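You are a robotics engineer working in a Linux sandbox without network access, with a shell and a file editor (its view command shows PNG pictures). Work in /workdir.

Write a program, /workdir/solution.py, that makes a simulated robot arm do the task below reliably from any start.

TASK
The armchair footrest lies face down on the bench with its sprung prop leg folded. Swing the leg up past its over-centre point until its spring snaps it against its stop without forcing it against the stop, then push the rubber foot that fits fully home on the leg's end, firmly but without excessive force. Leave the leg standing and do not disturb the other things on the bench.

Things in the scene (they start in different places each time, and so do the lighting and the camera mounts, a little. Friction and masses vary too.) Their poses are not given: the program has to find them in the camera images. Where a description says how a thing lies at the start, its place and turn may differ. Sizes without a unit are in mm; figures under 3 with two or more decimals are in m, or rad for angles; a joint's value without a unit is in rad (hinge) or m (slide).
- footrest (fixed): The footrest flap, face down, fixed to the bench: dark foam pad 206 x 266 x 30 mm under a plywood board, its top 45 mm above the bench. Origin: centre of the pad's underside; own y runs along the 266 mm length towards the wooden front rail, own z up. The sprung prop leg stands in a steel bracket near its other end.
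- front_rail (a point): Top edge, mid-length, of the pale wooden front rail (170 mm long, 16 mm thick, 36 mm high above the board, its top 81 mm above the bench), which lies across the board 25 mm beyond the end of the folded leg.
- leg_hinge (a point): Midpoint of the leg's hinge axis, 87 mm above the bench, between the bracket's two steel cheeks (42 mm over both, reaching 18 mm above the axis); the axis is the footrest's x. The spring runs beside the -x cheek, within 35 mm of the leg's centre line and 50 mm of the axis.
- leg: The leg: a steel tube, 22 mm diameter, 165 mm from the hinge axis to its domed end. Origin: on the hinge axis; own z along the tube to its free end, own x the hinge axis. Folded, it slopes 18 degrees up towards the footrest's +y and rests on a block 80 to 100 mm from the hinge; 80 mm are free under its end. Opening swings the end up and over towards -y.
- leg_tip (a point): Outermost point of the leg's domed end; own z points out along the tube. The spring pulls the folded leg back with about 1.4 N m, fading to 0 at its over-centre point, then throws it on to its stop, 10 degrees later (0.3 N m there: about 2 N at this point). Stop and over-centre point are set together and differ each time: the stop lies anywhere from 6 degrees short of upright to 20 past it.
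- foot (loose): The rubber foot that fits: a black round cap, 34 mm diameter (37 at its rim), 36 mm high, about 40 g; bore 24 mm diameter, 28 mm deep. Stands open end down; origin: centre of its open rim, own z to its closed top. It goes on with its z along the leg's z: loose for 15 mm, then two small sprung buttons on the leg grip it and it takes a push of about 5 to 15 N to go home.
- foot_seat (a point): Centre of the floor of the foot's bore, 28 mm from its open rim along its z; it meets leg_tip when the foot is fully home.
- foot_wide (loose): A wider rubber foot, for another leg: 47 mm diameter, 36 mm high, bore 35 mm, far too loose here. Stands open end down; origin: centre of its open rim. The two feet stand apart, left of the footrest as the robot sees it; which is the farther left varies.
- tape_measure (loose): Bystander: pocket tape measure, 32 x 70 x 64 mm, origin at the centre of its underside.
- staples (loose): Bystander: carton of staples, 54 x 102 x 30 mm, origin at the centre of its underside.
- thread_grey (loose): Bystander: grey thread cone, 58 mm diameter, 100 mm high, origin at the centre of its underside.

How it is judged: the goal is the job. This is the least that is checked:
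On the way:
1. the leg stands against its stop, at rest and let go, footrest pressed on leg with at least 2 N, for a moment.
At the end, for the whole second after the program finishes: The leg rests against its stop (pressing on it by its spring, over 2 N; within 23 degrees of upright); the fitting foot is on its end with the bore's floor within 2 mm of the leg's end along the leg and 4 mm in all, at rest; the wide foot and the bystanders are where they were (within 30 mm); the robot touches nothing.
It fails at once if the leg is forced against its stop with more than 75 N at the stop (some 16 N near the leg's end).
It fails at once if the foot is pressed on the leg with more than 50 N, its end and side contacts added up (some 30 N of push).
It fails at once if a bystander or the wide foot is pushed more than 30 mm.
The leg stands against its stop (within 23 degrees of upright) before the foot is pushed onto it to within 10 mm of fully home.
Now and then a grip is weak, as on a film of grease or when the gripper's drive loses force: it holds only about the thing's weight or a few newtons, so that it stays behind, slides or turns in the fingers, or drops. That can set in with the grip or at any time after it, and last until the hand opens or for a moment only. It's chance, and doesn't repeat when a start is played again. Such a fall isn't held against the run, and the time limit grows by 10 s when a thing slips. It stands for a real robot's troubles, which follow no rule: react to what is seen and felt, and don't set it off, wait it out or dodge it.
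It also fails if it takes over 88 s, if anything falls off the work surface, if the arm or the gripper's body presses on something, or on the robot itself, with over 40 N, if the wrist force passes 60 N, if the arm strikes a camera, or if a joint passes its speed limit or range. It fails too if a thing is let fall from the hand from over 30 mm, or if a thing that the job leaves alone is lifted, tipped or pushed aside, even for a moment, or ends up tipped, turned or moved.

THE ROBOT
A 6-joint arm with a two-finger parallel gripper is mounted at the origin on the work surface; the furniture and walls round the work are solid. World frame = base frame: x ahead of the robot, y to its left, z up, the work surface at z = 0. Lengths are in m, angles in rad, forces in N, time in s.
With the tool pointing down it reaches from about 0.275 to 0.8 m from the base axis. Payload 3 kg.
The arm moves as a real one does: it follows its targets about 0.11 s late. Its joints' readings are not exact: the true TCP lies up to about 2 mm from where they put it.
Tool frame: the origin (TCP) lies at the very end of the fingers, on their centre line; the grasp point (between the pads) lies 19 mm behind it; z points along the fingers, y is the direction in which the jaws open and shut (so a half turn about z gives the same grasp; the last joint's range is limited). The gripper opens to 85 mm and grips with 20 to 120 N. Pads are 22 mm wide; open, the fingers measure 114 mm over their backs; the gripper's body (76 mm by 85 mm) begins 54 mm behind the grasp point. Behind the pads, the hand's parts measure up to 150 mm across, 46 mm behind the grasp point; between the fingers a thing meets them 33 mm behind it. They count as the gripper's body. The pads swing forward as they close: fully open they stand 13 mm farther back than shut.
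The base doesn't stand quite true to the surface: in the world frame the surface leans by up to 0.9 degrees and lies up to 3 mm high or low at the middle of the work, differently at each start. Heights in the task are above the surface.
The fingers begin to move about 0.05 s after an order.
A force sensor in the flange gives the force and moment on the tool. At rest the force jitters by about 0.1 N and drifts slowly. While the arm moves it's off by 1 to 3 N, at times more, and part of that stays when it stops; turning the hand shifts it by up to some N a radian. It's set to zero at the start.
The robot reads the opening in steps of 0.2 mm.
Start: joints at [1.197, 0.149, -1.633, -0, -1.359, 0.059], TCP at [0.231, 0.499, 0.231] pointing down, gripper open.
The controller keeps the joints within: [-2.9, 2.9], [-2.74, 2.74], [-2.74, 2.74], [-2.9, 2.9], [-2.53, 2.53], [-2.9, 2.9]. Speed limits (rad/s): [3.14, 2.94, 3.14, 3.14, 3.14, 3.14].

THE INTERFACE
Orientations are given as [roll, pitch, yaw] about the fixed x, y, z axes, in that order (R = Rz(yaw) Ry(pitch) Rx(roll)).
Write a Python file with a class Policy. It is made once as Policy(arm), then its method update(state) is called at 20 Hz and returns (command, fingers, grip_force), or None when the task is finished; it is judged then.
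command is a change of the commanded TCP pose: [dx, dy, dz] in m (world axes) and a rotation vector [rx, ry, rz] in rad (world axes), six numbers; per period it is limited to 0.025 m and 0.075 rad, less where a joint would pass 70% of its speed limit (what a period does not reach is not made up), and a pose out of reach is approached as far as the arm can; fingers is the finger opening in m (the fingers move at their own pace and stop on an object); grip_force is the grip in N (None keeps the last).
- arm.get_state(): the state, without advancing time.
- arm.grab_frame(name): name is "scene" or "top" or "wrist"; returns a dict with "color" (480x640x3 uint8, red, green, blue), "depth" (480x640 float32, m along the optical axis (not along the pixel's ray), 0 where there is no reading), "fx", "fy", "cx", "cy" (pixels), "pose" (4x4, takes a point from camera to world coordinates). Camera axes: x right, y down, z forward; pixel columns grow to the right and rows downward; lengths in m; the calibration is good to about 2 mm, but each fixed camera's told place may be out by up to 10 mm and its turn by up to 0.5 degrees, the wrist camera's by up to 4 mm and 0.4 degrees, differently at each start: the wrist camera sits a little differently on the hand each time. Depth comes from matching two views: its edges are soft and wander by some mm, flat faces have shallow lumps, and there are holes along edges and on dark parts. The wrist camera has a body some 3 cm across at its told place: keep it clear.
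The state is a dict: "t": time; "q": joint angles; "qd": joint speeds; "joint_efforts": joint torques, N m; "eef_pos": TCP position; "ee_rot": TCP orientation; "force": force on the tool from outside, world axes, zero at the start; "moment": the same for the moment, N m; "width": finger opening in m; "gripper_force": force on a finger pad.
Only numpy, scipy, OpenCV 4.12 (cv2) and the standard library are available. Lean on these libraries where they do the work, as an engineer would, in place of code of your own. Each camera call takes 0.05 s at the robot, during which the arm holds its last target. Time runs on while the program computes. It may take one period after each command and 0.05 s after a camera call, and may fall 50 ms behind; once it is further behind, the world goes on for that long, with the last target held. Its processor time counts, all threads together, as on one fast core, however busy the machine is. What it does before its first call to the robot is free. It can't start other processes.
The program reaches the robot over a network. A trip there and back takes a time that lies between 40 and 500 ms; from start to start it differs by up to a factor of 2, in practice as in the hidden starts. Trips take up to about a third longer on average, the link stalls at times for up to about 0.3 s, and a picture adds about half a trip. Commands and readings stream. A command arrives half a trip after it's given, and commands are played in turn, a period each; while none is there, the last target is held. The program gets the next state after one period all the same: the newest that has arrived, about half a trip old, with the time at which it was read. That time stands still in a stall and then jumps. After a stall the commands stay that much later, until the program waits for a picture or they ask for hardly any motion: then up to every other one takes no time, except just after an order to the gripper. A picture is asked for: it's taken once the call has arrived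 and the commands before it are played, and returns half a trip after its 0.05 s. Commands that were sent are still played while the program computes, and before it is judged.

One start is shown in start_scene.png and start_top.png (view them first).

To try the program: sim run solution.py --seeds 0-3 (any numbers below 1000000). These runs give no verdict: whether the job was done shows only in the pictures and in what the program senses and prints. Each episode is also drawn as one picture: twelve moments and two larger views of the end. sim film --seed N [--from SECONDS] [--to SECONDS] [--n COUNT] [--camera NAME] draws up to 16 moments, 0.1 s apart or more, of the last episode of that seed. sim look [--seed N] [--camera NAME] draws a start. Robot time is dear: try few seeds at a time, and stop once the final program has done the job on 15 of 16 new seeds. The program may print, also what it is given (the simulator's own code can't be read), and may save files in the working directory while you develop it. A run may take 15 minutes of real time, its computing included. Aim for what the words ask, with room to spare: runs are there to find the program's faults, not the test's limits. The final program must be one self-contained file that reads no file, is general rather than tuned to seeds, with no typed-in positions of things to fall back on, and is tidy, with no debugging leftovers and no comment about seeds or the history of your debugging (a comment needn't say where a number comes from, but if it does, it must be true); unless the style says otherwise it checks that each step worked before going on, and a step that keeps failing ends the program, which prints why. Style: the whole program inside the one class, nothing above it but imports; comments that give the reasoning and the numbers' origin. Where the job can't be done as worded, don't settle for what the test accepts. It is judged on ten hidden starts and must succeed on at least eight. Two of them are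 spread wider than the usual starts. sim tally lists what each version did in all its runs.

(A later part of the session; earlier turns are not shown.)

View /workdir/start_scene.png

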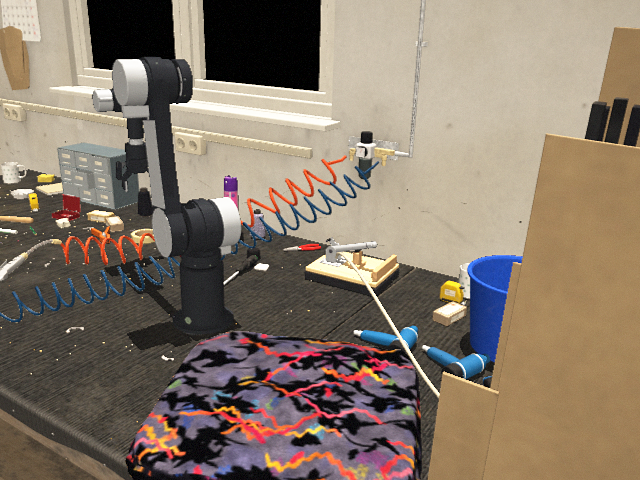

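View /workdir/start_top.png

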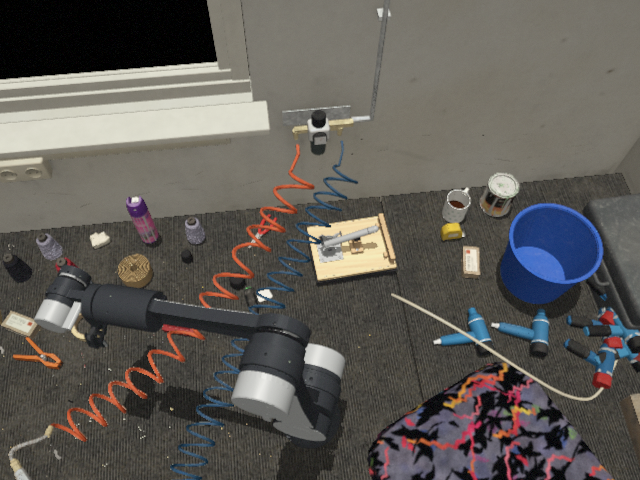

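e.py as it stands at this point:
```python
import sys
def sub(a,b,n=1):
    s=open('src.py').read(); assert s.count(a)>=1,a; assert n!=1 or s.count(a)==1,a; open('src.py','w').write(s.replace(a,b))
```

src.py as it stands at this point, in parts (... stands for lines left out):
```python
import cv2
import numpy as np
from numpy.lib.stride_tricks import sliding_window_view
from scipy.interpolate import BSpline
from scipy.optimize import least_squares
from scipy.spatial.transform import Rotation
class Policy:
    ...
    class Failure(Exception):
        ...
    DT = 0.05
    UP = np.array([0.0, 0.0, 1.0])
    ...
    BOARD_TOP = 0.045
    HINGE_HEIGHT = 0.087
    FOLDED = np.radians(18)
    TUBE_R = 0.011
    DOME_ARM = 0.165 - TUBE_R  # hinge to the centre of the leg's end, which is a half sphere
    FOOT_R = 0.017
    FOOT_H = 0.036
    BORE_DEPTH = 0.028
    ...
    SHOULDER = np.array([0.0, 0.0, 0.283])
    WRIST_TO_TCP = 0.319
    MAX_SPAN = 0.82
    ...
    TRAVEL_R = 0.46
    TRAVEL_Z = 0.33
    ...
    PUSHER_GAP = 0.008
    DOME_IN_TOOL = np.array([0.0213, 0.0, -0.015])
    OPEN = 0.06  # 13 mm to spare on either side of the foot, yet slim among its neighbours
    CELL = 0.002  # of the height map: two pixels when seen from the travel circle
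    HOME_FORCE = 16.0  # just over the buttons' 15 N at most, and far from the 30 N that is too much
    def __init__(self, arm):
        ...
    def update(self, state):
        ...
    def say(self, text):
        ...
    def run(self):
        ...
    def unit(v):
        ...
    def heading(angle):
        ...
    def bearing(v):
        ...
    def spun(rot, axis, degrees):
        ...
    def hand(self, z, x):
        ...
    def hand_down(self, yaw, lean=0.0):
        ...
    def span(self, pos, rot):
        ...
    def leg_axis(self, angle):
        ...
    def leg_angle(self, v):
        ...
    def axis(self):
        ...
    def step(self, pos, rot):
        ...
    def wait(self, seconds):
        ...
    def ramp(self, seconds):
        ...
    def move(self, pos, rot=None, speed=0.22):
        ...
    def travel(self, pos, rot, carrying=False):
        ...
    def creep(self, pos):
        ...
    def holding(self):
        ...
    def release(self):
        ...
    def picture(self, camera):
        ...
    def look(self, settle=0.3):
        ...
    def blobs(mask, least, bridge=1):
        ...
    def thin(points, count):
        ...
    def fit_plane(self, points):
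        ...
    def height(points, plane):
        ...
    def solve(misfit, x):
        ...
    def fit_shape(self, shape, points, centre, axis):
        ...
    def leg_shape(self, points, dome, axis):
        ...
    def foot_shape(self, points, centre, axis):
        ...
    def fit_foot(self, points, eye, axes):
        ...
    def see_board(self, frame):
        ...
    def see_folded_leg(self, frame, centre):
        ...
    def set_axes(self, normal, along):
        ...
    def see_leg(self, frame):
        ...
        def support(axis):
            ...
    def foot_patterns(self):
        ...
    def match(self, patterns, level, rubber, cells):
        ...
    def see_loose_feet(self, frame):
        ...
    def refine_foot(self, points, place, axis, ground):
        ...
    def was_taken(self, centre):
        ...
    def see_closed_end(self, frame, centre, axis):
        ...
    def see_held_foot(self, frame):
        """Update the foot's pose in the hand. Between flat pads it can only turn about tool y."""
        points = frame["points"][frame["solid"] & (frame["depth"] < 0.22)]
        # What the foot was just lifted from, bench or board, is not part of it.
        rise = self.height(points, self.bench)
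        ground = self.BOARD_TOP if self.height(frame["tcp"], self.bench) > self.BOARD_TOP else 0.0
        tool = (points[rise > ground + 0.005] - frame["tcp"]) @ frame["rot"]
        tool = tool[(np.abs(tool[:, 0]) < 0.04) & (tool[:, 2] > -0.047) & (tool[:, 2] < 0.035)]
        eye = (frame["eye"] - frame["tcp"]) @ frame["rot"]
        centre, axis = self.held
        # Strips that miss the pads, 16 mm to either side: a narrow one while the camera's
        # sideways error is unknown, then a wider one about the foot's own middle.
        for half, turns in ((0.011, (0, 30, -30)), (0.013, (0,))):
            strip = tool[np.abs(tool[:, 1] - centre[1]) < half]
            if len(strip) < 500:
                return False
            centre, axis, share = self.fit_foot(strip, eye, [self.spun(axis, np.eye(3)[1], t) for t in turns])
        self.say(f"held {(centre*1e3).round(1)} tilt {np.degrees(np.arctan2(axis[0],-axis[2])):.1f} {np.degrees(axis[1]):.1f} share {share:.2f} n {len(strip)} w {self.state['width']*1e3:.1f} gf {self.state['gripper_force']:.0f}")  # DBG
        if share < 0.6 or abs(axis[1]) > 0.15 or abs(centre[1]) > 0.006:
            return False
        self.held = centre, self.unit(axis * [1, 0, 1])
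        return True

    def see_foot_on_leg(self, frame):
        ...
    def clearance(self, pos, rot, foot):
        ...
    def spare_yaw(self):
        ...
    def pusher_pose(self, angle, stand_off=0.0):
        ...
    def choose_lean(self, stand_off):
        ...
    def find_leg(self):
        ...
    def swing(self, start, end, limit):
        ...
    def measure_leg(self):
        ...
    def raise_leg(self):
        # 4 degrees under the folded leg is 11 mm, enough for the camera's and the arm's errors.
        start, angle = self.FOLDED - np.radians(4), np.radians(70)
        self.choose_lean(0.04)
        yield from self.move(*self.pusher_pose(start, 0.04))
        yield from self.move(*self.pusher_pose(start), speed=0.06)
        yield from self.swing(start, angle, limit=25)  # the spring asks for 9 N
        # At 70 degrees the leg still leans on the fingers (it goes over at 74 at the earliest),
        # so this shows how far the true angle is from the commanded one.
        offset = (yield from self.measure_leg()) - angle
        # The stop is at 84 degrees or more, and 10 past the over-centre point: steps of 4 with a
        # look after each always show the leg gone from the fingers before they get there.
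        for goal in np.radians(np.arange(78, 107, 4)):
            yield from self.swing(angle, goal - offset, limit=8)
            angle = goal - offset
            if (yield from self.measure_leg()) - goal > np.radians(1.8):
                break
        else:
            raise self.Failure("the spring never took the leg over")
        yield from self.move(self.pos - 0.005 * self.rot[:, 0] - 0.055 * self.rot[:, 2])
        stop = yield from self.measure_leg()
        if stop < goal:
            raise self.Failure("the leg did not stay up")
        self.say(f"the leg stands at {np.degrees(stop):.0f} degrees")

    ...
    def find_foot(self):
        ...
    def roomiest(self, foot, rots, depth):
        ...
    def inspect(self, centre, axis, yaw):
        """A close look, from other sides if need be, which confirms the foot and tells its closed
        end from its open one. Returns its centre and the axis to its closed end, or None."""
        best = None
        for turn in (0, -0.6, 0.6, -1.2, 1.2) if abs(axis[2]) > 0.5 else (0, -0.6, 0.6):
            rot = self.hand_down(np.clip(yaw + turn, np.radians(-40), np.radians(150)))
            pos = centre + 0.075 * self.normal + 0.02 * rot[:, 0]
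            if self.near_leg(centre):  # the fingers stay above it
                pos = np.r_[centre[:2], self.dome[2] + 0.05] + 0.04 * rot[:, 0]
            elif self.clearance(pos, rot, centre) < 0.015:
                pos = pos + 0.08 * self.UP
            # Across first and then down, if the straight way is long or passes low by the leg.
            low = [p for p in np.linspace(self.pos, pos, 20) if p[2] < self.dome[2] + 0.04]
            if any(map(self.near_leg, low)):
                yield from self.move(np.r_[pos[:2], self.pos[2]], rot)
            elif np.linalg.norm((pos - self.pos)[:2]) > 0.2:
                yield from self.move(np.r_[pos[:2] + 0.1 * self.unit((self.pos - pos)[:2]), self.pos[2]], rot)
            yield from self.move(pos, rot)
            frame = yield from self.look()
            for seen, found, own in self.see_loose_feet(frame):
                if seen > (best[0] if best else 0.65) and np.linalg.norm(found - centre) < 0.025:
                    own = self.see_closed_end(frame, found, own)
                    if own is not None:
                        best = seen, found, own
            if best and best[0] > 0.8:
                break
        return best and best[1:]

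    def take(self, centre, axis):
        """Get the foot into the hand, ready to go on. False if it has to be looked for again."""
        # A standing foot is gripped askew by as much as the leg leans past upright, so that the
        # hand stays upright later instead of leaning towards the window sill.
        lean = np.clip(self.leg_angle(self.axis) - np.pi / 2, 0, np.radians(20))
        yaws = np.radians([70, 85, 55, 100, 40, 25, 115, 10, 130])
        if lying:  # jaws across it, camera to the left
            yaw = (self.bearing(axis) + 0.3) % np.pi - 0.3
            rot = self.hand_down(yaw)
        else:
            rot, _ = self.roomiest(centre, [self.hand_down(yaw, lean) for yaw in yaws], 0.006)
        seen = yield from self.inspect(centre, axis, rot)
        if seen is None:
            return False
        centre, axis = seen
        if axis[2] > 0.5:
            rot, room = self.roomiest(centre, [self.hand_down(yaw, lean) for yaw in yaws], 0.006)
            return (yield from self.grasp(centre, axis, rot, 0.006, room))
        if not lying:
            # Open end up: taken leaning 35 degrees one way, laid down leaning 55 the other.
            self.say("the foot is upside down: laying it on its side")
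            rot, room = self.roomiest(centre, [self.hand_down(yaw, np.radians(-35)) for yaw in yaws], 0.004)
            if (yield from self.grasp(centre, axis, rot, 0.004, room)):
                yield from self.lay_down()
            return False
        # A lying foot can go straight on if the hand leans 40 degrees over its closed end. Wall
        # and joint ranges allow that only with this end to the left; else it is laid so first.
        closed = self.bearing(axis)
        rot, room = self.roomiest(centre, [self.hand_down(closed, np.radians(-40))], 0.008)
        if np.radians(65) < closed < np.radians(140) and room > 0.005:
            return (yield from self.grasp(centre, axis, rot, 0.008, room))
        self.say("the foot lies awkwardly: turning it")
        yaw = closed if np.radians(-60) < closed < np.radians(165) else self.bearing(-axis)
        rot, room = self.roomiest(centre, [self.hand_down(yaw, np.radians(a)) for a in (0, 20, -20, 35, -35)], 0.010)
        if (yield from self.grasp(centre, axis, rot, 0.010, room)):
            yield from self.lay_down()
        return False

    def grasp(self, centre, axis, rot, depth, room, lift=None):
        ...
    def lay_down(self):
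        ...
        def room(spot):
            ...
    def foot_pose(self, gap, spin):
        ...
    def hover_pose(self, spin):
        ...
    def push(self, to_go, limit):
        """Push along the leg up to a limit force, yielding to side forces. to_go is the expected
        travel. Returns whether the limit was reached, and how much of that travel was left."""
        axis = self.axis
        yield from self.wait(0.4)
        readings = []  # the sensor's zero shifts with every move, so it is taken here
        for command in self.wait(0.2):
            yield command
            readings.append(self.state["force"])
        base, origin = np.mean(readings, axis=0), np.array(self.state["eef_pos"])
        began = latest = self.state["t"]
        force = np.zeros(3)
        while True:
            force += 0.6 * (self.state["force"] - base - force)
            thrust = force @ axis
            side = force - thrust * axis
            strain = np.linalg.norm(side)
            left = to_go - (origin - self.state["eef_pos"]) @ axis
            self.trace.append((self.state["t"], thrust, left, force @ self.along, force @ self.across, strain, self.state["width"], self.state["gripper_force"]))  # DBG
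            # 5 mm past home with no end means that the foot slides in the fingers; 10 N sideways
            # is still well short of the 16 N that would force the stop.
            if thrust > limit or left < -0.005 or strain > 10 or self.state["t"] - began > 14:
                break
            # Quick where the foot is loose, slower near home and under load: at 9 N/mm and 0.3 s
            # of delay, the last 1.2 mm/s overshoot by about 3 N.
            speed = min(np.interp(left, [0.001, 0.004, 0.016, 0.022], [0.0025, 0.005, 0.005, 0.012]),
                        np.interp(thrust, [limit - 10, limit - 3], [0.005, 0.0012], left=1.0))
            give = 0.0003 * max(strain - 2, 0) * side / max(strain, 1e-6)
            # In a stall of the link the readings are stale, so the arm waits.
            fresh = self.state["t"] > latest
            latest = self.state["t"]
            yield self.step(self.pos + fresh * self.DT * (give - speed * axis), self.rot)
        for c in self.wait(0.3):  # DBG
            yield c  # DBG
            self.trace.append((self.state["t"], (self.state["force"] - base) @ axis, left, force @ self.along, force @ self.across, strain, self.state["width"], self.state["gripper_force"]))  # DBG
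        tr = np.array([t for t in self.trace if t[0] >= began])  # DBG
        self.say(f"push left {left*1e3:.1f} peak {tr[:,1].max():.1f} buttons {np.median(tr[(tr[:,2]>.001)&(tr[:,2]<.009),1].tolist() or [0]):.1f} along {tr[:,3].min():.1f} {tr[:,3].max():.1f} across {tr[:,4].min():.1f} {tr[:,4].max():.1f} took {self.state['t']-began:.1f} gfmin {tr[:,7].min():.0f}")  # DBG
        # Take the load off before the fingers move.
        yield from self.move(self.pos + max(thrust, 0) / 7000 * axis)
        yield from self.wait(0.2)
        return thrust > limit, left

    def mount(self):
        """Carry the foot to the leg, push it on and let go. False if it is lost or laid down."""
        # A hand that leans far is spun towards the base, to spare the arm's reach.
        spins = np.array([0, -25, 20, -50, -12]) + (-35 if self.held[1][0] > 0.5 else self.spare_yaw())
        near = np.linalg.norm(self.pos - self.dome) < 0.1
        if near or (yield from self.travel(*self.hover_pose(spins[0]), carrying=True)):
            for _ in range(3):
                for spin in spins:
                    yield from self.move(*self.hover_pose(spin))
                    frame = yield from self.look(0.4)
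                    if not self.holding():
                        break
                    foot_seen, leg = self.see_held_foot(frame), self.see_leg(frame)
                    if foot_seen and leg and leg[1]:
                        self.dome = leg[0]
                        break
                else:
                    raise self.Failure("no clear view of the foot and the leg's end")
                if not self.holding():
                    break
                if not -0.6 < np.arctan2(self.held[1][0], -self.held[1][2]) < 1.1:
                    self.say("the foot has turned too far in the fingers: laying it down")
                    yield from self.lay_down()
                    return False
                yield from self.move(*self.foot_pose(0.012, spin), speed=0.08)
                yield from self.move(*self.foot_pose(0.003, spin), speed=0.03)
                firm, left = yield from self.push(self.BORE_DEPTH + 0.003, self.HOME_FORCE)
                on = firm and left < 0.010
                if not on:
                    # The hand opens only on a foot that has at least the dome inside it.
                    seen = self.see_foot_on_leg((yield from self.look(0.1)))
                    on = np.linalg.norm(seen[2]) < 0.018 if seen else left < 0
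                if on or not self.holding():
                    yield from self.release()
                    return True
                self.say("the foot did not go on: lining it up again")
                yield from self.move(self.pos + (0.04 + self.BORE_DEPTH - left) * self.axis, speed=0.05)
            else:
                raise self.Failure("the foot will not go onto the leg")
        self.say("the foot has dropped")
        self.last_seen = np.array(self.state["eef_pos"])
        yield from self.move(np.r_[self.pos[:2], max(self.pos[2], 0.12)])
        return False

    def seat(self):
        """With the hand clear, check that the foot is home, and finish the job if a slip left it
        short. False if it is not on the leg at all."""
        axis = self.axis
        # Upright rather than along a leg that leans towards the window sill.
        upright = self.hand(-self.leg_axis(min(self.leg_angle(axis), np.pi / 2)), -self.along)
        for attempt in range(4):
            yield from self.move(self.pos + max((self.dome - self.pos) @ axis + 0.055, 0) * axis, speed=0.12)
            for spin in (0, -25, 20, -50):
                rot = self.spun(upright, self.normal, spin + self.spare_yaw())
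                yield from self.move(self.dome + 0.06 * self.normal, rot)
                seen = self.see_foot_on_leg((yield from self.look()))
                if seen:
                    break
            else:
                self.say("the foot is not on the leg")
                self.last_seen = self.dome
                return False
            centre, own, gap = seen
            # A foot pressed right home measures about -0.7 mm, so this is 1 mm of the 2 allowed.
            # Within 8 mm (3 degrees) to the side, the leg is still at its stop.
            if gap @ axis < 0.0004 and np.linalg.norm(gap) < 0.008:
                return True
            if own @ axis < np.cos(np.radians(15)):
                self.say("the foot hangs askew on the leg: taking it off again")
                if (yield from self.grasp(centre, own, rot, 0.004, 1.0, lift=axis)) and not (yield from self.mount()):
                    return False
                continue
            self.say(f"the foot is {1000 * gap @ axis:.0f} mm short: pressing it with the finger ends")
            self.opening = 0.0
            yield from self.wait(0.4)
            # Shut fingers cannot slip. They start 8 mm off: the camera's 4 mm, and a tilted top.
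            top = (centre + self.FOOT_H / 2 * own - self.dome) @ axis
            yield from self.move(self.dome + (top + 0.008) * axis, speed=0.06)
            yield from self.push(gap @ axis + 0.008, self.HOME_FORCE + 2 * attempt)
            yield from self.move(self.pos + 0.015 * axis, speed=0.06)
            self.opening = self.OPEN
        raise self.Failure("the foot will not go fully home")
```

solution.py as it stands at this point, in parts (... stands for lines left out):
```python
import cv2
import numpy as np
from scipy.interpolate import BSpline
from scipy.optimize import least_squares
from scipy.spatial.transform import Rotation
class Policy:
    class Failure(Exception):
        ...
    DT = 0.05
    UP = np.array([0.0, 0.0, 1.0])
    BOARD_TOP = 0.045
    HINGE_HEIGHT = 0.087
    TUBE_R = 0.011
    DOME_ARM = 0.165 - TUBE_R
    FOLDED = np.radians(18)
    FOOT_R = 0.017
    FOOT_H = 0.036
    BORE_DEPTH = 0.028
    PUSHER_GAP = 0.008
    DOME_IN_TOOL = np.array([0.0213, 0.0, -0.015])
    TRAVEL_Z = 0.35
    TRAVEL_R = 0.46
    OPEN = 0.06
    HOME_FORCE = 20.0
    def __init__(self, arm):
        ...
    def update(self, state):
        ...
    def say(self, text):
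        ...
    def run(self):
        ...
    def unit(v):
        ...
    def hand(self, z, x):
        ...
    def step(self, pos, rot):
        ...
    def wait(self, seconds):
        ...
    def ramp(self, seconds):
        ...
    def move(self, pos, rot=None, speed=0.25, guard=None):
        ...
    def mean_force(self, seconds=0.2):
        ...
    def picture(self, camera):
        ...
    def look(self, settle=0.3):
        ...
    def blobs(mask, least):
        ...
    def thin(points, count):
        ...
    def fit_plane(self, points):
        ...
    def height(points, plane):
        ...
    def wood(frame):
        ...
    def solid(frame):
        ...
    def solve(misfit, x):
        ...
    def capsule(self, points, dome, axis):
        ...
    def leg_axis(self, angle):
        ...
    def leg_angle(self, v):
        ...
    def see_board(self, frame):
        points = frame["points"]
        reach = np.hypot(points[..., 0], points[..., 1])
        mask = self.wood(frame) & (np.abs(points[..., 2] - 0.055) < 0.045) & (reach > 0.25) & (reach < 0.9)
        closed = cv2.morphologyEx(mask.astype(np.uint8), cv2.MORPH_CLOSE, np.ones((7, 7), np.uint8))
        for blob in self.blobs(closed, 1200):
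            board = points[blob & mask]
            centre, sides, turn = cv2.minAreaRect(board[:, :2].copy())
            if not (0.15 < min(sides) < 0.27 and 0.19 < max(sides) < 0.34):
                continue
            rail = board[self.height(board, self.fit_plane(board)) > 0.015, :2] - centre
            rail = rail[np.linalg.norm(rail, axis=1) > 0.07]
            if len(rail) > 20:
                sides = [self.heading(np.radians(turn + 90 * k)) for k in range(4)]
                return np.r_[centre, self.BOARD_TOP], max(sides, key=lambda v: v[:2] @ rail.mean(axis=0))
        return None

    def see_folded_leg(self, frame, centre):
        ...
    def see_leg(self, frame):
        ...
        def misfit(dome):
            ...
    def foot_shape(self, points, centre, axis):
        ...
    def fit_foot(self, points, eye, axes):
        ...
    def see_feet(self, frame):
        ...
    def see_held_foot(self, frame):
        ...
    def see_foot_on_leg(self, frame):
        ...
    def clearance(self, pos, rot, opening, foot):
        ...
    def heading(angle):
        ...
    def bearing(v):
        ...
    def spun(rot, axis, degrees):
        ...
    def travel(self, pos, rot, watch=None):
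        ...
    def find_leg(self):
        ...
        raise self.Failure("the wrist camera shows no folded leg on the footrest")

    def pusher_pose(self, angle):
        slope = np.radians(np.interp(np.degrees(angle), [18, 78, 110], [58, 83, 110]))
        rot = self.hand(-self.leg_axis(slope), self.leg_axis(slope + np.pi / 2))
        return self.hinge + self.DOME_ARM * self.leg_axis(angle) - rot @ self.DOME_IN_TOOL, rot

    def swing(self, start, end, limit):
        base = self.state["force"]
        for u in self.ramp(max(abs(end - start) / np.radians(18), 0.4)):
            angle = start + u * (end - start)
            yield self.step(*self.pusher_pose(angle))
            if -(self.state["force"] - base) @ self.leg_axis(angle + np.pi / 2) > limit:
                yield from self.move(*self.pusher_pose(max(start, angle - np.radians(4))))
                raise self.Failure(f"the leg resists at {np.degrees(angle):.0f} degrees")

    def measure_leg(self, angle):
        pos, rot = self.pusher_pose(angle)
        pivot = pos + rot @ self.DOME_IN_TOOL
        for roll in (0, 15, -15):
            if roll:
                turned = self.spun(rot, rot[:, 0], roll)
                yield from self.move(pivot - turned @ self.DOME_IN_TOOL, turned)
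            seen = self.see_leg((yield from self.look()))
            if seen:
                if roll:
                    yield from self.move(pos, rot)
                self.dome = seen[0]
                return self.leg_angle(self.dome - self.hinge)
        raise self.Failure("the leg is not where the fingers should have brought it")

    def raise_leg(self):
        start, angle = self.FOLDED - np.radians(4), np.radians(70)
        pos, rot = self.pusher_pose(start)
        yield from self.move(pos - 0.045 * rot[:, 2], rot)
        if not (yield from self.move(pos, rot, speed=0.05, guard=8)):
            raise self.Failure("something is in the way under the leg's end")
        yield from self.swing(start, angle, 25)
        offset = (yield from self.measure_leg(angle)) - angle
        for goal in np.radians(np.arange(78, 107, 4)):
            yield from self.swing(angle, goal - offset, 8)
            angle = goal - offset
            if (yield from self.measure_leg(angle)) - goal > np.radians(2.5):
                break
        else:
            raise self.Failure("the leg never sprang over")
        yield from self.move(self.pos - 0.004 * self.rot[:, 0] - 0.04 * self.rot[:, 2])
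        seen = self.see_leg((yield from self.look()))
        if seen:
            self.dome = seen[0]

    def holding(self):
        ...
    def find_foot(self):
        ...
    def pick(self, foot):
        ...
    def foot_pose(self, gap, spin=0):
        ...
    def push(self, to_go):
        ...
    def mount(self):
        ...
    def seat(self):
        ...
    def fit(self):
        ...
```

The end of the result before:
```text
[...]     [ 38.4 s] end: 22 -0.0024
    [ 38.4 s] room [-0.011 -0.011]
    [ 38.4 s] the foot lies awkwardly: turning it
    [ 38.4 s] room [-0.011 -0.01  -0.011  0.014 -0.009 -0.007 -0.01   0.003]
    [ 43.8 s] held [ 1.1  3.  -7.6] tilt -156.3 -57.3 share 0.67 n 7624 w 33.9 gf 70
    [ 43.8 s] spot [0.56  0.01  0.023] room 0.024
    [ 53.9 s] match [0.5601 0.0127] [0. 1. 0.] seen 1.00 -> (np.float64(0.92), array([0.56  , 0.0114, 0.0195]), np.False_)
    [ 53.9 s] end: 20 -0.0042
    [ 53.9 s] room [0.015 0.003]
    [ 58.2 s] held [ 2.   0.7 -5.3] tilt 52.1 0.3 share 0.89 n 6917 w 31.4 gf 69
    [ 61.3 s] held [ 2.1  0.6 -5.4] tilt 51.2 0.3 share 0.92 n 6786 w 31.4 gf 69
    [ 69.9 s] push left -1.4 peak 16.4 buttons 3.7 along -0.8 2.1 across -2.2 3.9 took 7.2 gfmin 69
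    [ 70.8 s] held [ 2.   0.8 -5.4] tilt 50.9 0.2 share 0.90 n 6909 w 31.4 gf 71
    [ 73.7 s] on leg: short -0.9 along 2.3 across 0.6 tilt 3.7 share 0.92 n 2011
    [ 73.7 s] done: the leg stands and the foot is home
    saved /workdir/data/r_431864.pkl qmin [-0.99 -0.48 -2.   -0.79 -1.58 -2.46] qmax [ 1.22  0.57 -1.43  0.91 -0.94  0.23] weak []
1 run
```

```bash
cd /workdir; python3 - <<'E'
from e import sub
s=open('src.py').read()
def between(a,b): i=s.index(a); return s[i:s.index(b,i)]
sub('''        if share < 0.6 or abs(axis[1]) > 0.15 or abs(centre[1]) > 0.006:
            return False
        self.held = centre, self.unit(axis * [1, 0, 1])
''','''        if share < 0.6 or abs(axis[1]) > 0.35 or abs(centre[1]) > 0.007:
            return False
        if abs(axis[1]) < 0.07:  # flat pads square the foot up: a slant under 4 degrees is noise
            axis = self.unit(axis * [1, 0, 1])
        self.held = centre, axis
''')
sub("Update the foot's pose in the hand. Between flat pads it can only turn about tool y.","Update the foot's pose in the hand, where it may have slid or turned; False if not seen.")
sub('''        yaws = np.radians([70, 85, 55, 100, 40, 25, 115, 10, 130])
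''','''        # In order of how little the hand must turn afterwards; none of them leans it to the wall.
        yaws = np.radians([70, 85, 55, 100, 40, 25, 10, -10, -35, -60])
''')
sub('''            rot = self.hand_down(np.clip(yaw + turn, np.radians(-40), np.radians(150)))
            pos = centre + 0.075 * self.normal + 0.02 * rot[:, 0]
            if self.near_leg(centre):  # the fingers stay above it
                pos = np.r_[centre[:2], self.dome[2] + 0.05] + 0.04 * rot[:, 0]
            elif self.clearance(pos, rot, centre) < 0.015:
                pos = pos + 0.08 * self.UP
''','''            rot = self.hand_down(np.clip(yaw + turn, np.radians(-90), np.radians(150)))
            # Far out, the hand leans back, or the wrist would come up under the window sill.
            back = np.interp(np.linalg.norm(centre), [0.55, 0.7], [0, 12])
            rot = self.spun(rot, self.unit(np.cross(centre, self.UP)), back)
            pos = centre - 0.075 * rot[:, 2] + 0.02 * rot[:, 0]
            if self.near_leg(centre):  # the fingers stay above it
                pos = np.r_[centre[:2], self.dome[2] + 0.05] + 0.04 * rot[:, 0]
            elif self.clearance(pos, rot, centre) < 0.015:
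                pos = pos - 0.08 * rot[:, 2]
''')
sub(between('    def swing(','    def measure_leg('),'''    def swing(self, start, end, limit):
        """Push the leg from one angle to another. If it resists with more than the limit force,
        back off 6 degrees. Returns the angle at which the fingers end."""
        base = self.state["force"]
        for u in self.ramp(max((end - start) / np.radians(18), 0.4)):
            angle = start + u * (end - start)
            yield self.step(*self.pusher_pose(angle))
            if (base - self.state["force"]) @ self.leg_axis(angle + np.pi / 2) > limit:
                angle = max(start, angle - np.radians(6))
                yield from self.move(*self.pusher_pose(angle))
                return angle
        return end

''')
sub('''        yield from self.swing(start, angle, limit=25)  # the spring asks for 9 N
''','''        if (yield from self.swing(start, angle, limit=25)) < angle:  # the spring asks for 9 N
            raise self.Failure("something blocks the leg")
''')
sub(between('        for goal in np.radians(np.arange(78','        yield from self.move(self.pos - 0.005'),'''        for _ in range(12):
            goal = np.clip(angle + offset + np.radians(4), np.radians(78), np.radians(106))
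            angle = yield from self.swing(angle, goal - offset, limit=8)
            if (yield from self.measure_leg()) - (angle + offset) > np.radians(1.8):  # 5 mm away
                break
        else:
            raise self.Failure("the spring never took the leg over")
''')
sub("> goal - np.radians(1):","> angle + offset:")
sub("0.15 < min(sides) < 0.27","0.12 < min(sides) < 0.27")
sub(between('''            for pos, rot in self.check_poses():
                yield from self.move(pos, rot)
''','''            centre, own, gap = seen'''),'''            for pos, rot in self.check_poses():
                yield from self.move(pos, rot)
                frame = yield from self.look()
                seen = self.see_foot_on_leg(frame)
                if seen:
                    break
                bare = self.see_leg(frame)
                if bare and bare[1] and np.linalg.norm(bare[0] - self.dome) < 0.004:
                    break
            if not seen:
                self.say("the foot is not on the leg")
                return False
''')
sub('''        # A hand that leans far is spun''','''        self.last_seen = self.dome
        # A hand that leans far is spun''')
sub('''            if gap @ axis < 0.0004 and np.linalg.norm(gap) < 0.008:
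''','''            if gap @ axis < 0.0004 and np.linalg.norm(gap) < 0.008:
                self.say(f"from the leg's tip to the bore's floor it measures {1000 * gap @ axis:.1f} mm")
''')
sub('''        # Take the load off before the fingers move.
''','''        self.say(f"pushed with {thrust:.0f} N, {strain:.0f} N to the side")
        # Take the load off before the fingers move.
''')
E
cat > build.sh <<'E'
cd /workdir; grep -v "# DBG" src.py > solution.py
E
sh build.sh; awk 'length>120' solution.py; python3 -m pyflakes solution.py 2>&1 | head; sed -n '/def see_loose_feet/,$p' solution.py
```

```text
    def see_loose_feet(self, frame):
        """Sightings of the fitting foot on the bench or the board, as (share in view, centre,
        axis), best first. Hidden cells of the height map count neither for nor against, so a
        foot half under a hose is still found. Also adds to the map of clutter."""
        points, solid = frame["points"], frame["solid"]
        floor = solid & (np.abs(points[..., 2]) < 0.015)
        if floor.sum() < 5000:
            return []
        self.bench = self.fit_plane(points[floor])
        rise = self.height(points, self.bench)
        for blob in self.blobs(solid & (rise > 0.008), 40):
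            if rise[blob].min() < 0.06:  # not hanging in the air, as hoses and fingers do
                self.clutter = np.vstack([self.clutter, points[blob][::8]])
        # Black rubber is hardly brighter than the dark bench, whatever the exposure.
        dark = frame["hsv"][..., 2] < 1.7 * np.median(frame["hsv"][floor][::20, 2]) + 15
        keep = solid & (rise < 0.1)
        points, rise, dark = points[keep], rise[keep], dark[keep]
        corner = points[:, :2].min(axis=0)
        cells = tuple(((points[:, :2] - corner) / self.CELL + 0.5).astype(int).T)
        heights = np.full((cells[0].max() + 1, cells[1].max() + 1), -np.inf, np.float32)
        np.maximum.at(heights, cells, rise)
        rubber = np.zeros(heights.shape, bool)
        rubber[cells[0][dark], cells[1][dark]] = True

        handled = self.held is not None  # until then it stands on the bench, open end down
        found = []
        for ground in (0.0, self.BOARD_TOP) if handled else (0.0,):
            level = 1000 * (heights - ground)
            # Where its centre may be: in the midst of rubber at about the height of its top.
            high = (rubber & (np.abs(level - 35) < 3.5)).astype(np.float32)
            for rows, cols in self.blobs(cv2.blur(high, (19, 19)) > 0.12, 10):
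                place = corner + self.CELL * np.array([rows.mean(), cols.mean()])
                if len(rows) > 2500 or (ground and np.linalg.norm(place - self.hinge[:2]) > 0.25):
                    continue  # the wall, or a board's height where there is no board
                hit = self.match(self.patterns if handled else self.patterns[:1], level, rubber, (rows, cols))
                if hit:
                    seen, cell, axis = hit
                    place = corner + self.CELL * cell
                    near = dark & (rise > ground + 0.02) & (np.linalg.norm(points[:, :2] - place, axis=1) < 0.028)
                    foot = self.refine_foot(points[near].astype(float), place, axis, ground)
                    if foot and not self.was_taken(foot[1]):
                        found.append((min(seen, foot[0]), *foot[1:]))
        return sorted(found, key=lambda foot: -foot[0])

    def refine_foot(self, points, place, axis, ground):
        """How well the points near a pattern's place bear it out (0 to 1), the centre and the axis."""
        ground += self.bench @ np.r_[place, 1.0]
        if axis[2]:
            disc = points[points[:, 2] > ground + 0.0345, :2].astype(np.float32)
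            if len(disc) < 20:
                return None
            middle, radius = cv2.minEnclosingCircle(disc)
            # Within 1.5 mm of the top, the radius is 16 mm (18.5 at the rim); the wide foot's is 22.
            if radius > (0.018 if axis[2] > 0 else 0.020):
                return None
            filled = cv2.contourArea(cv2.convexHull(disc / 0.015)) / np.pi
            return min(filled, 1.0), np.r_[middle, ground + self.FOOT_H / 2], self.normal
        centre = np.r_[place, ground + self.FOOT_R]
        points = points[self.foot_shape(points, centre, axis) < 0.005]
        if len(points) < 50:
            return None
        fitted, axis, on = self.fit_shape(self.foot_shape, self.thin(points, 400), centre, axis)
        if on.mean() < 0.75 or abs(axis[2]) > 0.2 or abs(fitted[2] - centre[2]) > 0.004:
            return None
        return on.mean(), fitted, axis

    def was_taken(self, centre):
        """Whether something else stood there before the foot was first picked up. A tool's dark
        handle, cut up by hoses in the picture, can look much like a lying foot."""
        offsets = self.fixtures - centre
        return np.sum((np.linalg.norm(offsets[:, :2], axis=1) < 0.012) & (offsets[:, 2] > 0)) > 3

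    def see_closed_end(self, frame, centre, axis):
        """The axis, signed to point at the closed end, or None. Rays aimed at the middle of the
        end that faces the camera stop on it if it is closed, and run on into the bore if not."""
        facing = axis * np.sign((frame["eye"] - centre) @ axis)
        end = centre + self.FOOT_H / 2 * facing
        if self.unit(frame["eye"] - end) @ facing < 0.2:  # seen too nearly edge on
            return None
        disc = 0.003 * np.mgrid[-2:3, -2:3].reshape(2, -1).T @ np.linalg.svd(facing[None])[2][1:]
        x, y, z = ((end + disc - frame["eye"]) @ frame["pose"][:3, :3]).T
        cols = np.clip(np.round(x / z * frame["fx"] + frame["cx"]), 0, 639).astype(int)
        rows = np.clip(np.round(y / z * frame["fy"] + frame["cy"]), 0, 479).astype(int)
        beyond = frame["depth"][rows, cols] - z
        beyond = beyond[beyond > -0.01]  # neither a hole in the depth nor something in front
        if len(beyond) < 8:
            return None
        return facing if np.median(beyond) < 0.006 else -facing

    def see_held_foot(self, frame):
        """Update the foot's pose in the hand, where it may have slid or turned; False if not seen."""
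        points = frame["points"][frame["solid"] & (frame["depth"] < 0.22)]
        # What the foot was just lifted from, bench or board, is not part of it.
        rise = self.height(points, self.bench)
        ground = self.BOARD_TOP if self.height(frame["tcp"], self.bench) > self.BOARD_TOP else 0.0
        tool = (points[rise > ground + 0.005] - frame["tcp"]) @ frame["rot"]
        tool = tool[(np.abs(tool[:, 0]) < 0.04) & (tool[:, 2] > -0.047) & (tool[:, 2] < 0.035)]
        eye = (frame["eye"] - frame["tcp"]) @ frame["rot"]
        centre, axis = self.held
        # Strips that miss the pads, 16 mm to either side: a narrow one while the camera's
        # sideways error is unknown, then a wider one about the foot's own middle.
        for half, turns in ((0.011, (0, 30, -30)), (0.013, (0,))):
            strip = tool[np.abs(tool[:, 1] - centre[1]) < half]
            if len(strip) < 500:
                return False
            centre, axis, share = self.fit_foot(strip, eye, [self.spun(axis, np.eye(3)[1], t) for t in turns])
        if share < 0.6 or abs(axis[1]) > 0.35 or abs(centre[1]) > 0.007:
            return False
        if abs(axis[1]) < 0.07:  # flat pads square the foot up: a slant under 4 degrees is noise
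            axis = self.unit(axis * [1, 0, 1])
        self.held = centre, axis
        return True

    def see_foot_on_leg(self, frame):
        """The foot's centre and axis, and the way from the leg's tip to the bore's floor, or None."""
        points, axis = frame["points"][frame["solid"] & (frame["depth"] < 0.3)], self.axis
        q = points - self.dome
        z = q @ axis
        points = points[(np.linalg.norm(q - z[:, None] * axis, axis=1) < 0.032) & (z > -0.012) & (z < 0.06)]
        tool = (points - frame["tcp"]) @ frame["rot"]
        points = points[(tool[:, 2] > 0.002) | (np.abs(tool[:, 1]) < self.state["width"] / 2 - 0.004)]
        if len(points) < 600:
            return None
        centre, own, share = self.fit_foot(points, frame["eye"], [axis])
        gap = centre + (self.BORE_DEPTH - self.FOOT_H / 2) * own - self.dome - self.TUBE_R * axis
        # What seems to be well past home is the bare leg.
        if share < 0.6 or own @ axis < np.cos(np.radians(45)) or gap @ axis < -0.003:
            return None
        return centre, own, gap

    def clearance(self, pos, rot, foot, opening=OPEN):
        """Least gap between the clutter (the foot aside) and the open hand on its way in to a pose."""
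        points = self.clutter[(np.linalg.norm(self.clutter - pos, axis=1) < 0.25)
                              & (np.linalg.norm(self.clutter - foot, axis=1) > 0.03)]
        if len(points) < 5:
            return 1.0
        x, y, z = ((points - pos) @ rot).T
        # Fingers, links, body and camera as boxes open to the back: middle x, half sizes, front z.
        parts = ((0, 0.012, opening / 2 + 0.015, 0), (0, 0.02, 0.075, -0.045),
                 (0, 0.04, 0.045, -0.07), (0.08, 0.02, 0.03, -0.122))
        gaps = [np.max([np.abs(x - mid) - dx, np.abs(y) - dy, z - front], axis=0) for mid, dx, dy, front in parts]
        return np.partition(np.min(gaps, axis=0), 3)[3]  # three stray points are let pass

    # ----------------------------------------------------------------- the leg

    def spare_yaw(self):
        """Turn (degrees) that keeps the last joint in range: on the footrest's side of the bench
        it runs out soon after the camera heads 100 degrees from straight ahead."""
        return -np.clip(np.degrees(self.bearing(-self.along)) - 100, 0, 20)

    def pusher_pose(self, angle, stand_off=0.0):
        """Hand pose that holds the leg at an angle. The hand starts steeper than the leg, to
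        clear the rail, and ends nearly along it. Its roll brings the wrist towards the base,
        away from the wall, and leaves the pushing face where it is."""
        slope, roll = self.lean
        slope = np.radians(np.interp(np.degrees(angle), [18, 78, 110], [slope, 83, 110]))
        rot = self.hand(-self.leg_axis(slope), self.leg_axis(slope + np.pi / 2))
        roll = np.interp(np.degrees(angle), [18, 70], [roll, 18])
        rot = self.spun(rot, rot[:, 0], -roll * np.sign(rot[:, 1] @ self.hinge))
        rot = self.spun(rot, self.normal, self.spare_yaw())
        dome = self.hinge + self.DOME_ARM * self.leg_axis(angle)
        return dome - rot @ (self.DOME_IN_TOOL + [0, 0, stand_off]), rot

    def choose_lean(self, stand_off):
        """The flattest, least rolled hand (in degrees) that does not overstretch the arm."""
        for self.lean in ((58, 18), (58, 28), (64, 28), (68, 35), (76, 35)):
            if self.span(*self.pusher_pose(self.FOLDED, stand_off)) < self.MAX_SPAN:
                return
        raise self.Failure("the leg's end is out of reach")

    def find_leg(self):
        for _ in range(3):
            board = self.see_board(self.picture("top"))
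            if board:
                break
            yield from self.wait(0.2)
        else:
            raise self.Failure("the top camera shows no footrest")
        centre, along = board
        # A first guess, to aim the wrist camera: the hinge is about 75 mm from the board's middle.
        self.set_axes(self.UP, along)
        self.hinge = np.r_[centre[:2], self.HINGE_HEIGHT] - 0.075 * along
        self.choose_lean(0.11)
        pos, rot = self.pusher_pose(self.FOLDED, 0.11)
        yield from self.travel(pos, rot)
        for shift in (0, 0.035, -0.025):
            yield from self.move(pos - abs(shift) * rot[:, 0] - shift * self.unit(pos * [1, 1, 0]))
            if self.see_folded_leg((yield from self.look()), centre):
                return
        raise self.Failure("the wrist camera shows no folded leg on the footrest")

    def swing(self, start, end, limit):
        """Push the leg from one angle to another. If it resists with more than the limit force,
        back off 6 degrees. Returns the angle at which the fingers end."""
        base = self.state["force"]
        for u in self.ramp(max((end - start) / np.radians(18), 0.4)):
            angle = start + u * (end - start)
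            yield self.step(*self.pusher_pose(angle))
            if (base - self.state["force"]) @ self.leg_axis(angle + np.pi / 2) > limit:
                angle = max(start, angle - np.radians(6))
                yield from self.move(*self.pusher_pose(angle))
                return angle
        return end

    def measure_leg(self):
        """The leg's angle. If a hose is in the way, the hand rolls about the dome for another view."""
        pos, rot = self.pos, self.rot
        for roll in (0, 12, -12, 22, -22):
            turned = self.spun(rot, rot[:, 0], roll)
            yield from self.move(pos + (rot - turned) @ self.DOME_IN_TOOL, turned)
            seen = self.see_leg((yield from self.look()))
            if seen:
                yield from self.move(pos, rot)
                self.dome = seen[0]
                return self.leg_angle(self.axis)
        raise self.Failure("the leg is not to be seen where it should stand")

    def raise_leg(self):
        # 4 degrees under the folded leg is 11 mm, enough for the camera's and the arm's errors.
        start, angle = self.FOLDED - np.radians(4), np.radians(70)
        self.choose_lean(0.04)
        yield from self.move(*self.pusher_pose(start, 0.04))
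        yield from self.move(*self.pusher_pose(start), speed=0.06)
        if (yield from self.swing(start, angle, limit=25)) < angle:  # the spring asks for 9 N
            raise self.Failure("something blocks the leg")
        # At 70 degrees the leg still leans on the fingers (it goes over at 74 at the earliest),
        # so this shows how far the true angle is from the commanded one.
        offset = (yield from self.measure_leg()) - angle
        # The stop is at 84 degrees or more, and 10 past the over-centre point: steps of 4 with a
        # look after each always show the leg gone from the fingers before they get there.
        for _ in range(12):
            goal = np.clip(angle + offset + np.radians(4), np.radians(78), np.radians(106))
            angle = yield from self.swing(angle, goal - offset, limit=8)
            if (yield from self.measure_leg()) - (angle + offset) > np.radians(1.8):  # 5 mm away
                break
        else:
            raise self.Failure("the spring never took the leg over")
        yield from self.move(self.pos - 0.005 * self.rot[:, 0] - 0.06 * self.rot[:, 2])
        for pose in self.check_poses():
            yield from self.move(*pose)
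            seen = self.see_leg((yield from self.look()))
            if seen and seen[1] and self.leg_angle(seen[0] - self.hinge) > angle + offset:
                break
        else:
            raise self.Failure("the leg is not seen standing once let go")
        self.dome = self.dome_from_above = seen[0]
        self.clutter = np.linspace(self.hinge, self.dome, 20)[:, None] + self.TUBE_R * np.r_[np.eye(3), -np.eye(3)]
        self.clutter = self.clutter.reshape(-1, 3)
        self.say(f"the leg stands at {np.degrees(self.leg_angle(self.axis)):.0f} degrees")

    def check_poses(self):
        """Views down onto the leg's end, each turned a little in case a hose is in the way. The
        hand is upright rather than along a leg that leans towards the window sill."""
        upright = self.hand(-self.normal, -self.along)
        return [(self.dome + 0.06 * self.normal, self.spun(upright, self.normal, spin + self.spare_yaw()))
< truncated lines 256-329 >
...be looked for again."""
        # A standing foot is gripped askew by as much as the leg leans past upright, so that the
        # hand stays upright later instead of leaning towards the window sill.
        lean = np.clip(self.leg_angle(self.axis) - np.pi / 2, 0, np.radians(20))
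        # In order of how little the hand must turn afterwards; none of them leans it to the wall.
        yaws = np.radians([70, 85, 55, 100, 40, 25, 10, -10, -35, -60])
        if abs(axis[2]) < 0.5:  # lying: the camera looks at one of its ends
            yaw = (self.bearing(axis) + 0.5) % np.pi - 0.5
        else:
            yaw = self.bearing(self.roomiest(centre, [self.hand_down(yaw, lean) for yaw in yaws], 0.006)[0][:, 0])
        self.last_seen = centre
        seen = yield from self.inspect(centre, axis, yaw)
        if seen is None:
            self.doubtful.append(centre)
            return False
        centre, axis = seen
        if axis[2] > 0.5:
            way = self.roomiest(centre, [self.hand_down(yaw, lean) for yaw in yaws], 0.006)
            return (yield from self.grasp(centre, axis, 0.006, *way))
        if axis[2] > -0.5:
            # It can go straight on if the hand leans 40 degrees over its closed end. Wall and
            # joint ranges allow that only with this end to the left; else it is laid so first.
            closed = self.bearing(axis)
            way = self.roomiest(centre, [self.hand_down(closed, np.radians(-40))], 0.008)
            if np.radians(65) < closed < np.radians(140) and way[2] > 0.004:
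                return (yield from self.grasp(centre, axis, 0.008, *way))
            self.say("the foot lies awkwardly: turning it")
            yaw = closed if np.radians(-60) < closed < np.radians(165) else self.bearing(-axis)
            rots = [self.hand_down(yaw, np.radians(a)) for a in (0, 15, -15)]
            if np.radians(-30) < closed:  # or by its two ends, if the last joint reaches
                rots.append(self.hand_down(closed - np.pi / 2))
        else:
            # Open end up: taken leaning 35 degrees one way, it is laid down leaning 55 the other.
            self.say("the foot is upside down: laying it on its side")
            rots = [self.hand_down(yaw, np.radians(-35)) for yaw in yaws]
        if (yield from self.grasp(centre, axis, 0.009, *self.roomiest(centre, rots, 0.009))):
            yield from self.lay_down()
        return False

    def grasp(self, centre, axis, depth, rot, opening, room, lift=None):
        """Grip with the finger ends depth past the foot's centre, lift 15 mm and check."""
        if room < -0.002:  # the boxes that stand for the hand are that much too large
            raise self.Failure("there is no room for the fingers round the foot")
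        if self.held is None:
            self.fixtures = self.clutter[np.linalg.norm(self.clutter - centre, axis=1) > 0.032]
        self.opening = opening
        pos = centre + depth * rot[:, 2]
        lift = self.normal if lift is None else lift
        if self.pos[2] > pos[2] + 0.12:  # from high up, turn first and then come straight in
            yield from self.move(pos - (self.pos[2] - pos[2]) * rot[:, 2], rot)
        yield from self.move(pos - 0.055 * rot[:, 2], rot)
        yield from self.move(pos - 0.005 * rot[:, 2], speed=0.07)
        yield from self.creep(pos)
        yield from self.wait(0.2)
        pos = self.pos
        # The pads swing forward as they squeeze and would press the foot into the bench, so the
        # grip that the push needs is only put on in the air.
        self.opening, self.grip = 0.015, 25.0
        yield from self.wait(0.7)
        yield from self.move(pos + 0.015 * lift, speed=0.04)
        self.grip = 70.0
        planned = (centre - pos) @ rot
        self.held = planned, axis @ rot
        frame = yield from self.look(0.4)
        slid = 0.0
        if self.holding():
            self.see_held_foot(frame)  # if a hose hides it, it is measured again at the leg
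            slid = (self.held[0] - planned) @ (-lift @ rot)
            if slid < 0.005 and self.state["gripper_force"] > 20:
                self.clutter = self.clutter[np.linalg.norm(self.clutter - centre, axis=1) > 0.032]
                return True
            yield from self.creep(pos + np.clip(slid + 0.001, 0.002, 0.014) * lift)
        self.say("the grip did not hold: letting go to grip afresh")
        yield from self.release(opening)
        yield from self.move(self.pos - 0.07 * rot[:, 2])
        self.put = centre, axis
        return False

    def lay_down(self):
        """Lay the held foot on a free patch of bench between footrest and feet, closed end to the left."""
        centre, own = self.held
        closed = np.radians(100)
        # The foot's axis exactly so, and the fingers as nearly downwards as that allows.
        rot = Rotation.align_vectors([self.heading(closed), -self.normal], [own, self.UP], [np.inf, 1])[0].as_matrix()
        spots = [r * self.heading(self.bearing(self.hinge) + left)
                 for left in (0.55, 0.45, 0.65, 0.35, 0.75, 0.85, 0.95, 1.05, 0.25) for r in (0.44, 0.5, 0.38, 0.56)]
        again = self.hand_down(closed, np.radians(-40))

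        def room(spot):
            spot[2] = self.bench @ np.r_[spot[:2], 1.0] + self.FOOT_R + 0.001
            free = np.linalg.norm((self.clutter - spot)[:, :2], axis=1).min(initial=1.0) - 0.035
            off_board = np.linalg.norm((spot - self.hinge)[:2]) - 0.16
            return min(free, off_board, self.clearance(spot - rot @ centre, rot, spot),
                       self.clearance(spot, again, spot), 0.025)

        spot = max(spots, key=room)
        pos = spot - rot @ centre
        if (yield from self.travel(pos + 0.06 * self.UP, rot, carrying=True)):
            yield from self.move(pos + 0.007 * self.UP, speed=0.1)
            yield from self.creep(pos)
            yield from self.release()
            yield from self.move(self.pos - 0.06 * rot[:, 2])
            self.put = spot, self.heading(closed)
        self.last_seen = self.pos

    # ------------------------------------------------------ putting it on

    def held_tilt(self):
        """How far the foot's top is tipped from the hand's axis towards the camera."""
        return np.arctan2(self.held[1][0], -self.held[1][2])

    def foot_pose(self, gap, spin):
        """Hand pose that holds the foot in line with the leg, its rim gap above the tip, turned
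        by spin (degrees) from jaws along the hinge."""
        centre, own = self.held
        rot = self.hand(-self.axis, -self.along) @ self.hand(-own, np.eye(3)[0]).T
        rot = self.spun(rot, self.axis, spin)
        return self.dome + (self.TUBE_R + gap + self.FOOT_H / 2) * self.axis - rot @ centre, rot

    def hover_pose(self, spin):
        """40 mm above the tip, and aside as far as the camera needs to see the tip past the foot."""
        pos, rot = self.foot_pose(0.04, spin)
        tilt = self.held_tilt()
        # The camera sees the foot from 30 degrees: with more tilt it looks past the other side.
        aside = 0.076 * np.sin(np.clip(tilt, 0, None)) if tilt < np.radians(30) else -0.02
        return pos - aside * np.cross(rot[:, 1], -self.axis), rot

    def push(self, to_go, limit):
        """Push along the leg up to a limit force, yielding to side forces. to_go is the expected
        travel. Returns how much of that travel was left."""
        axis = self.axis
        yield from self.wait(0.4)
        readings = []  # the sensor's zero shifts with every move, so it is taken here
        for command in self.wait(0.2):
            yield command
            readings.append(self.state["force"])
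        base, origin = np.mean(readings, axis=0), np.array(self.state["eef_pos"])
        began = latest = self.state["t"]
        force = np.zeros(3)
        while True:
            force += 0.6 * (self.state["force"] - base - force)
            thrust = force @ axis
            side = force - thrust * axis
            strain = np.linalg.norm(side)
            left = to_go - (origin - self.state["eef_pos"]) @ axis
            # 5 mm past home with no end means that the foot slides in the fingers; 10 N sideways
            # is still well short of the 16 N that would force the stop.
            if thrust > limit or left < -0.005 or strain > 10 or self.state["t"] - began > 14:
                break
            # Quick where the foot is loose, slower near home and under load: at 9 N/mm and 0.3 s
            # of delay, the last 1.2 mm/s overshoot by about 3 N.
            speed = min(np.interp(left, [0.001, 0.004, 0.016, 0.022], [0.0025, 0.005, 0.005, 0.012]),
                        np.interp(thrust, [limit - 10, limit - 3], [0.005, 0.0012], left=1.0))
            give = 0.0003 * max(strain - 2, 0) * side / max(strain, 1e-6)
            # In a stall of the link the readings are stale, so the arm waits.
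            fresh = self.state["t"] > latest
            latest = self.state["t"]
            yield self.step(self.pos + fresh * self.DT * (give - speed * axis), self.rot)
        self.say(f"pushed with {thrust:.0f} N, {strain:.0f} N to the side")
        # Take the load off before the fingers move.
        yield from self.move(self.pos + max(thrust, 0) / 7000 * axis)
        yield from self.wait(0.2)
        return left

    def line_up(self, spins):
        """Measure foot and dome in one picture; returns the spin from which both were seen. If
        hoses spoil every view, the earlier measurements serve: the dome guides in some mm."""
        for spin in spins:
            if not self.holding():
                return spin
            yield from self.move(*self.hover_pose(spin))
            frame = yield from self.look(0.4)
            foot_seen, leg = self.see_held_foot(frame), self.see_leg(frame)
            if foot_seen and leg and leg[1]:
                self.dome = leg[0]
                return spin
        return spins[0]

    def mount(self):
        """Carry the foot to the leg, push it on and let go. False if it is lost or laid down."""
        self.last_seen = self.dome
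        # A hand that leans far is spun towards the base, to spare the arm's reach.
        spins = np.array([0, -25, 20, -50, -12]) + (-35 if self.held_tilt() > np.radians(30) else self.spare_yaw())
        there = np.linalg.norm(self.pos - self.dome) < 0.1
        if there:  # it was taken off the leg just now
            yield from self.move(self.pos + 0.03 * self.axis, speed=0.06)
        else:
            yield from self.travel(*self.hover_pose(spins[0]), carrying=True)
        for _ in range(3):
            spin = yield from self.line_up(spins)
            if not self.holding():
                break
            if not np.radians(-35) < self.held_tilt() < np.radians(65):
                self.say("the foot has turned too far in the fingers: laying it down")
                yield from self.lay_down()
                return False
            yield from self.move(*self.foot_pose(0.012, spin), speed=0.08)
            yield from self.move(*self.foot_pose(0.003, spin), speed=0.03)
            left = yield from self.push(self.BORE_DEPTH + 0.003, self.HOME_FORCE)
            # The hand opens only on a foot that has the whole dome inside it. If a hose hides
            # the foot, the distance pushed has to tell.
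            frame = yield from self.look(0.1)
            on = left < 0.010
            if self.see_held_foot(frame):
                centre, own = self.held
                dome = (self.dome - frame["tcp"]) @ frame["rot"] - centre
                on = dome @ own > -self.FOOT_H / 2 and np.linalg.norm(np.cross(dome, own)) < 0.007
            if on or not self.holding():
                yield from self.release()
                return True
            self.say("the foot did not go on: lining it up again")
            yield from self.move(self.pos + (0.04 + self.BORE_DEPTH - left) * self.axis, speed=0.05)
        else:
            raise self.Failure("the foot will not go onto the leg")
        self.say("the foot has dropped")
        self.last_seen = np.array(self.state["eef_pos"])
        if self.near_leg(self.pos):  # it may have dropped onto the leg, which seat() will see
            yield from self.release()
            yield from self.move(self.pos + 0.02 * self.UP)
            return True
        yield from self.move(np.r_[self.pos[:2], max(self.pos[2], 0.12)])
        return False

    def seat(self):
        """With the hand clear, check that the foot is home, and finish the job if a slip left it
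        short. False if it is not on the leg at all."""
        # Seen from where the bare dome was measured, the camera's mounting error drops out.
        self.dome = self.dome_from_above
        axis = self.axis
        for attempt in range(4):
            yield from self.move(self.pos + max((self.dome - self.pos) @ axis + 0.055, 0) * axis, speed=0.12)
            for pos, rot in self.check_poses():
                yield from self.move(pos, rot)
                frame = yield from self.look()
                seen = self.see_foot_on_leg(frame)
                if seen:
                    break
                bare = self.see_leg(frame)
                if bare and bare[1] and np.linalg.norm(bare[0] - self.dome) < 0.004:
                    break
            if not seen:
                self.say("the foot is not on the leg")
                return False
            centre, own, gap = seen
            # A foot pressed right home measures about -0.7 mm, so this is 1 mm of the 2 allowed.
            # Within 8 mm (3 degrees) to the side, the leg is still at its stop.
            if gap @ axis < 0.0004 and np.linalg.norm(gap) < 0.008:
                self.say(f"from the leg's tip to the bore's floor it measures {1000 * gap @ axis:.1f} mm")
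                return True
            if own @ axis < np.cos(np.radians(15)):
                self.say("the foot hangs askew on the leg: taking it off again")
                held = yield from self.grasp(centre, own, 0.004, rot, self.OPEN, room=1.0, lift=axis)
                self.put = None
                if held and not (yield from self.mount()):
                    return False
                self.dome = self.dome_from_above
                continue
            self.say(f"the foot is {1000 * gap @ axis:.0f} mm short: pressing it with the finger ends")
            self.opening = 0.0
            yield from self.wait(0.4)
            # Shut fingers cannot slip. They start 8 mm off: the camera's 4 mm, and a tilted top.
            top = (centre + self.FOOT_H / 2 * own - self.dome) @ axis
            yield from self.move(self.dome + (top + 0.008) * axis, speed=0.06)
            yield from self.push(gap @ axis + 0.008, self.HOME_FORCE + 2 * attempt)
            yield from self.move(self.pos + 0.015 * axis, speed=0.06)
            self.opening = self.OPEN
        raise self.Failure("the foot will not go fully home")
```

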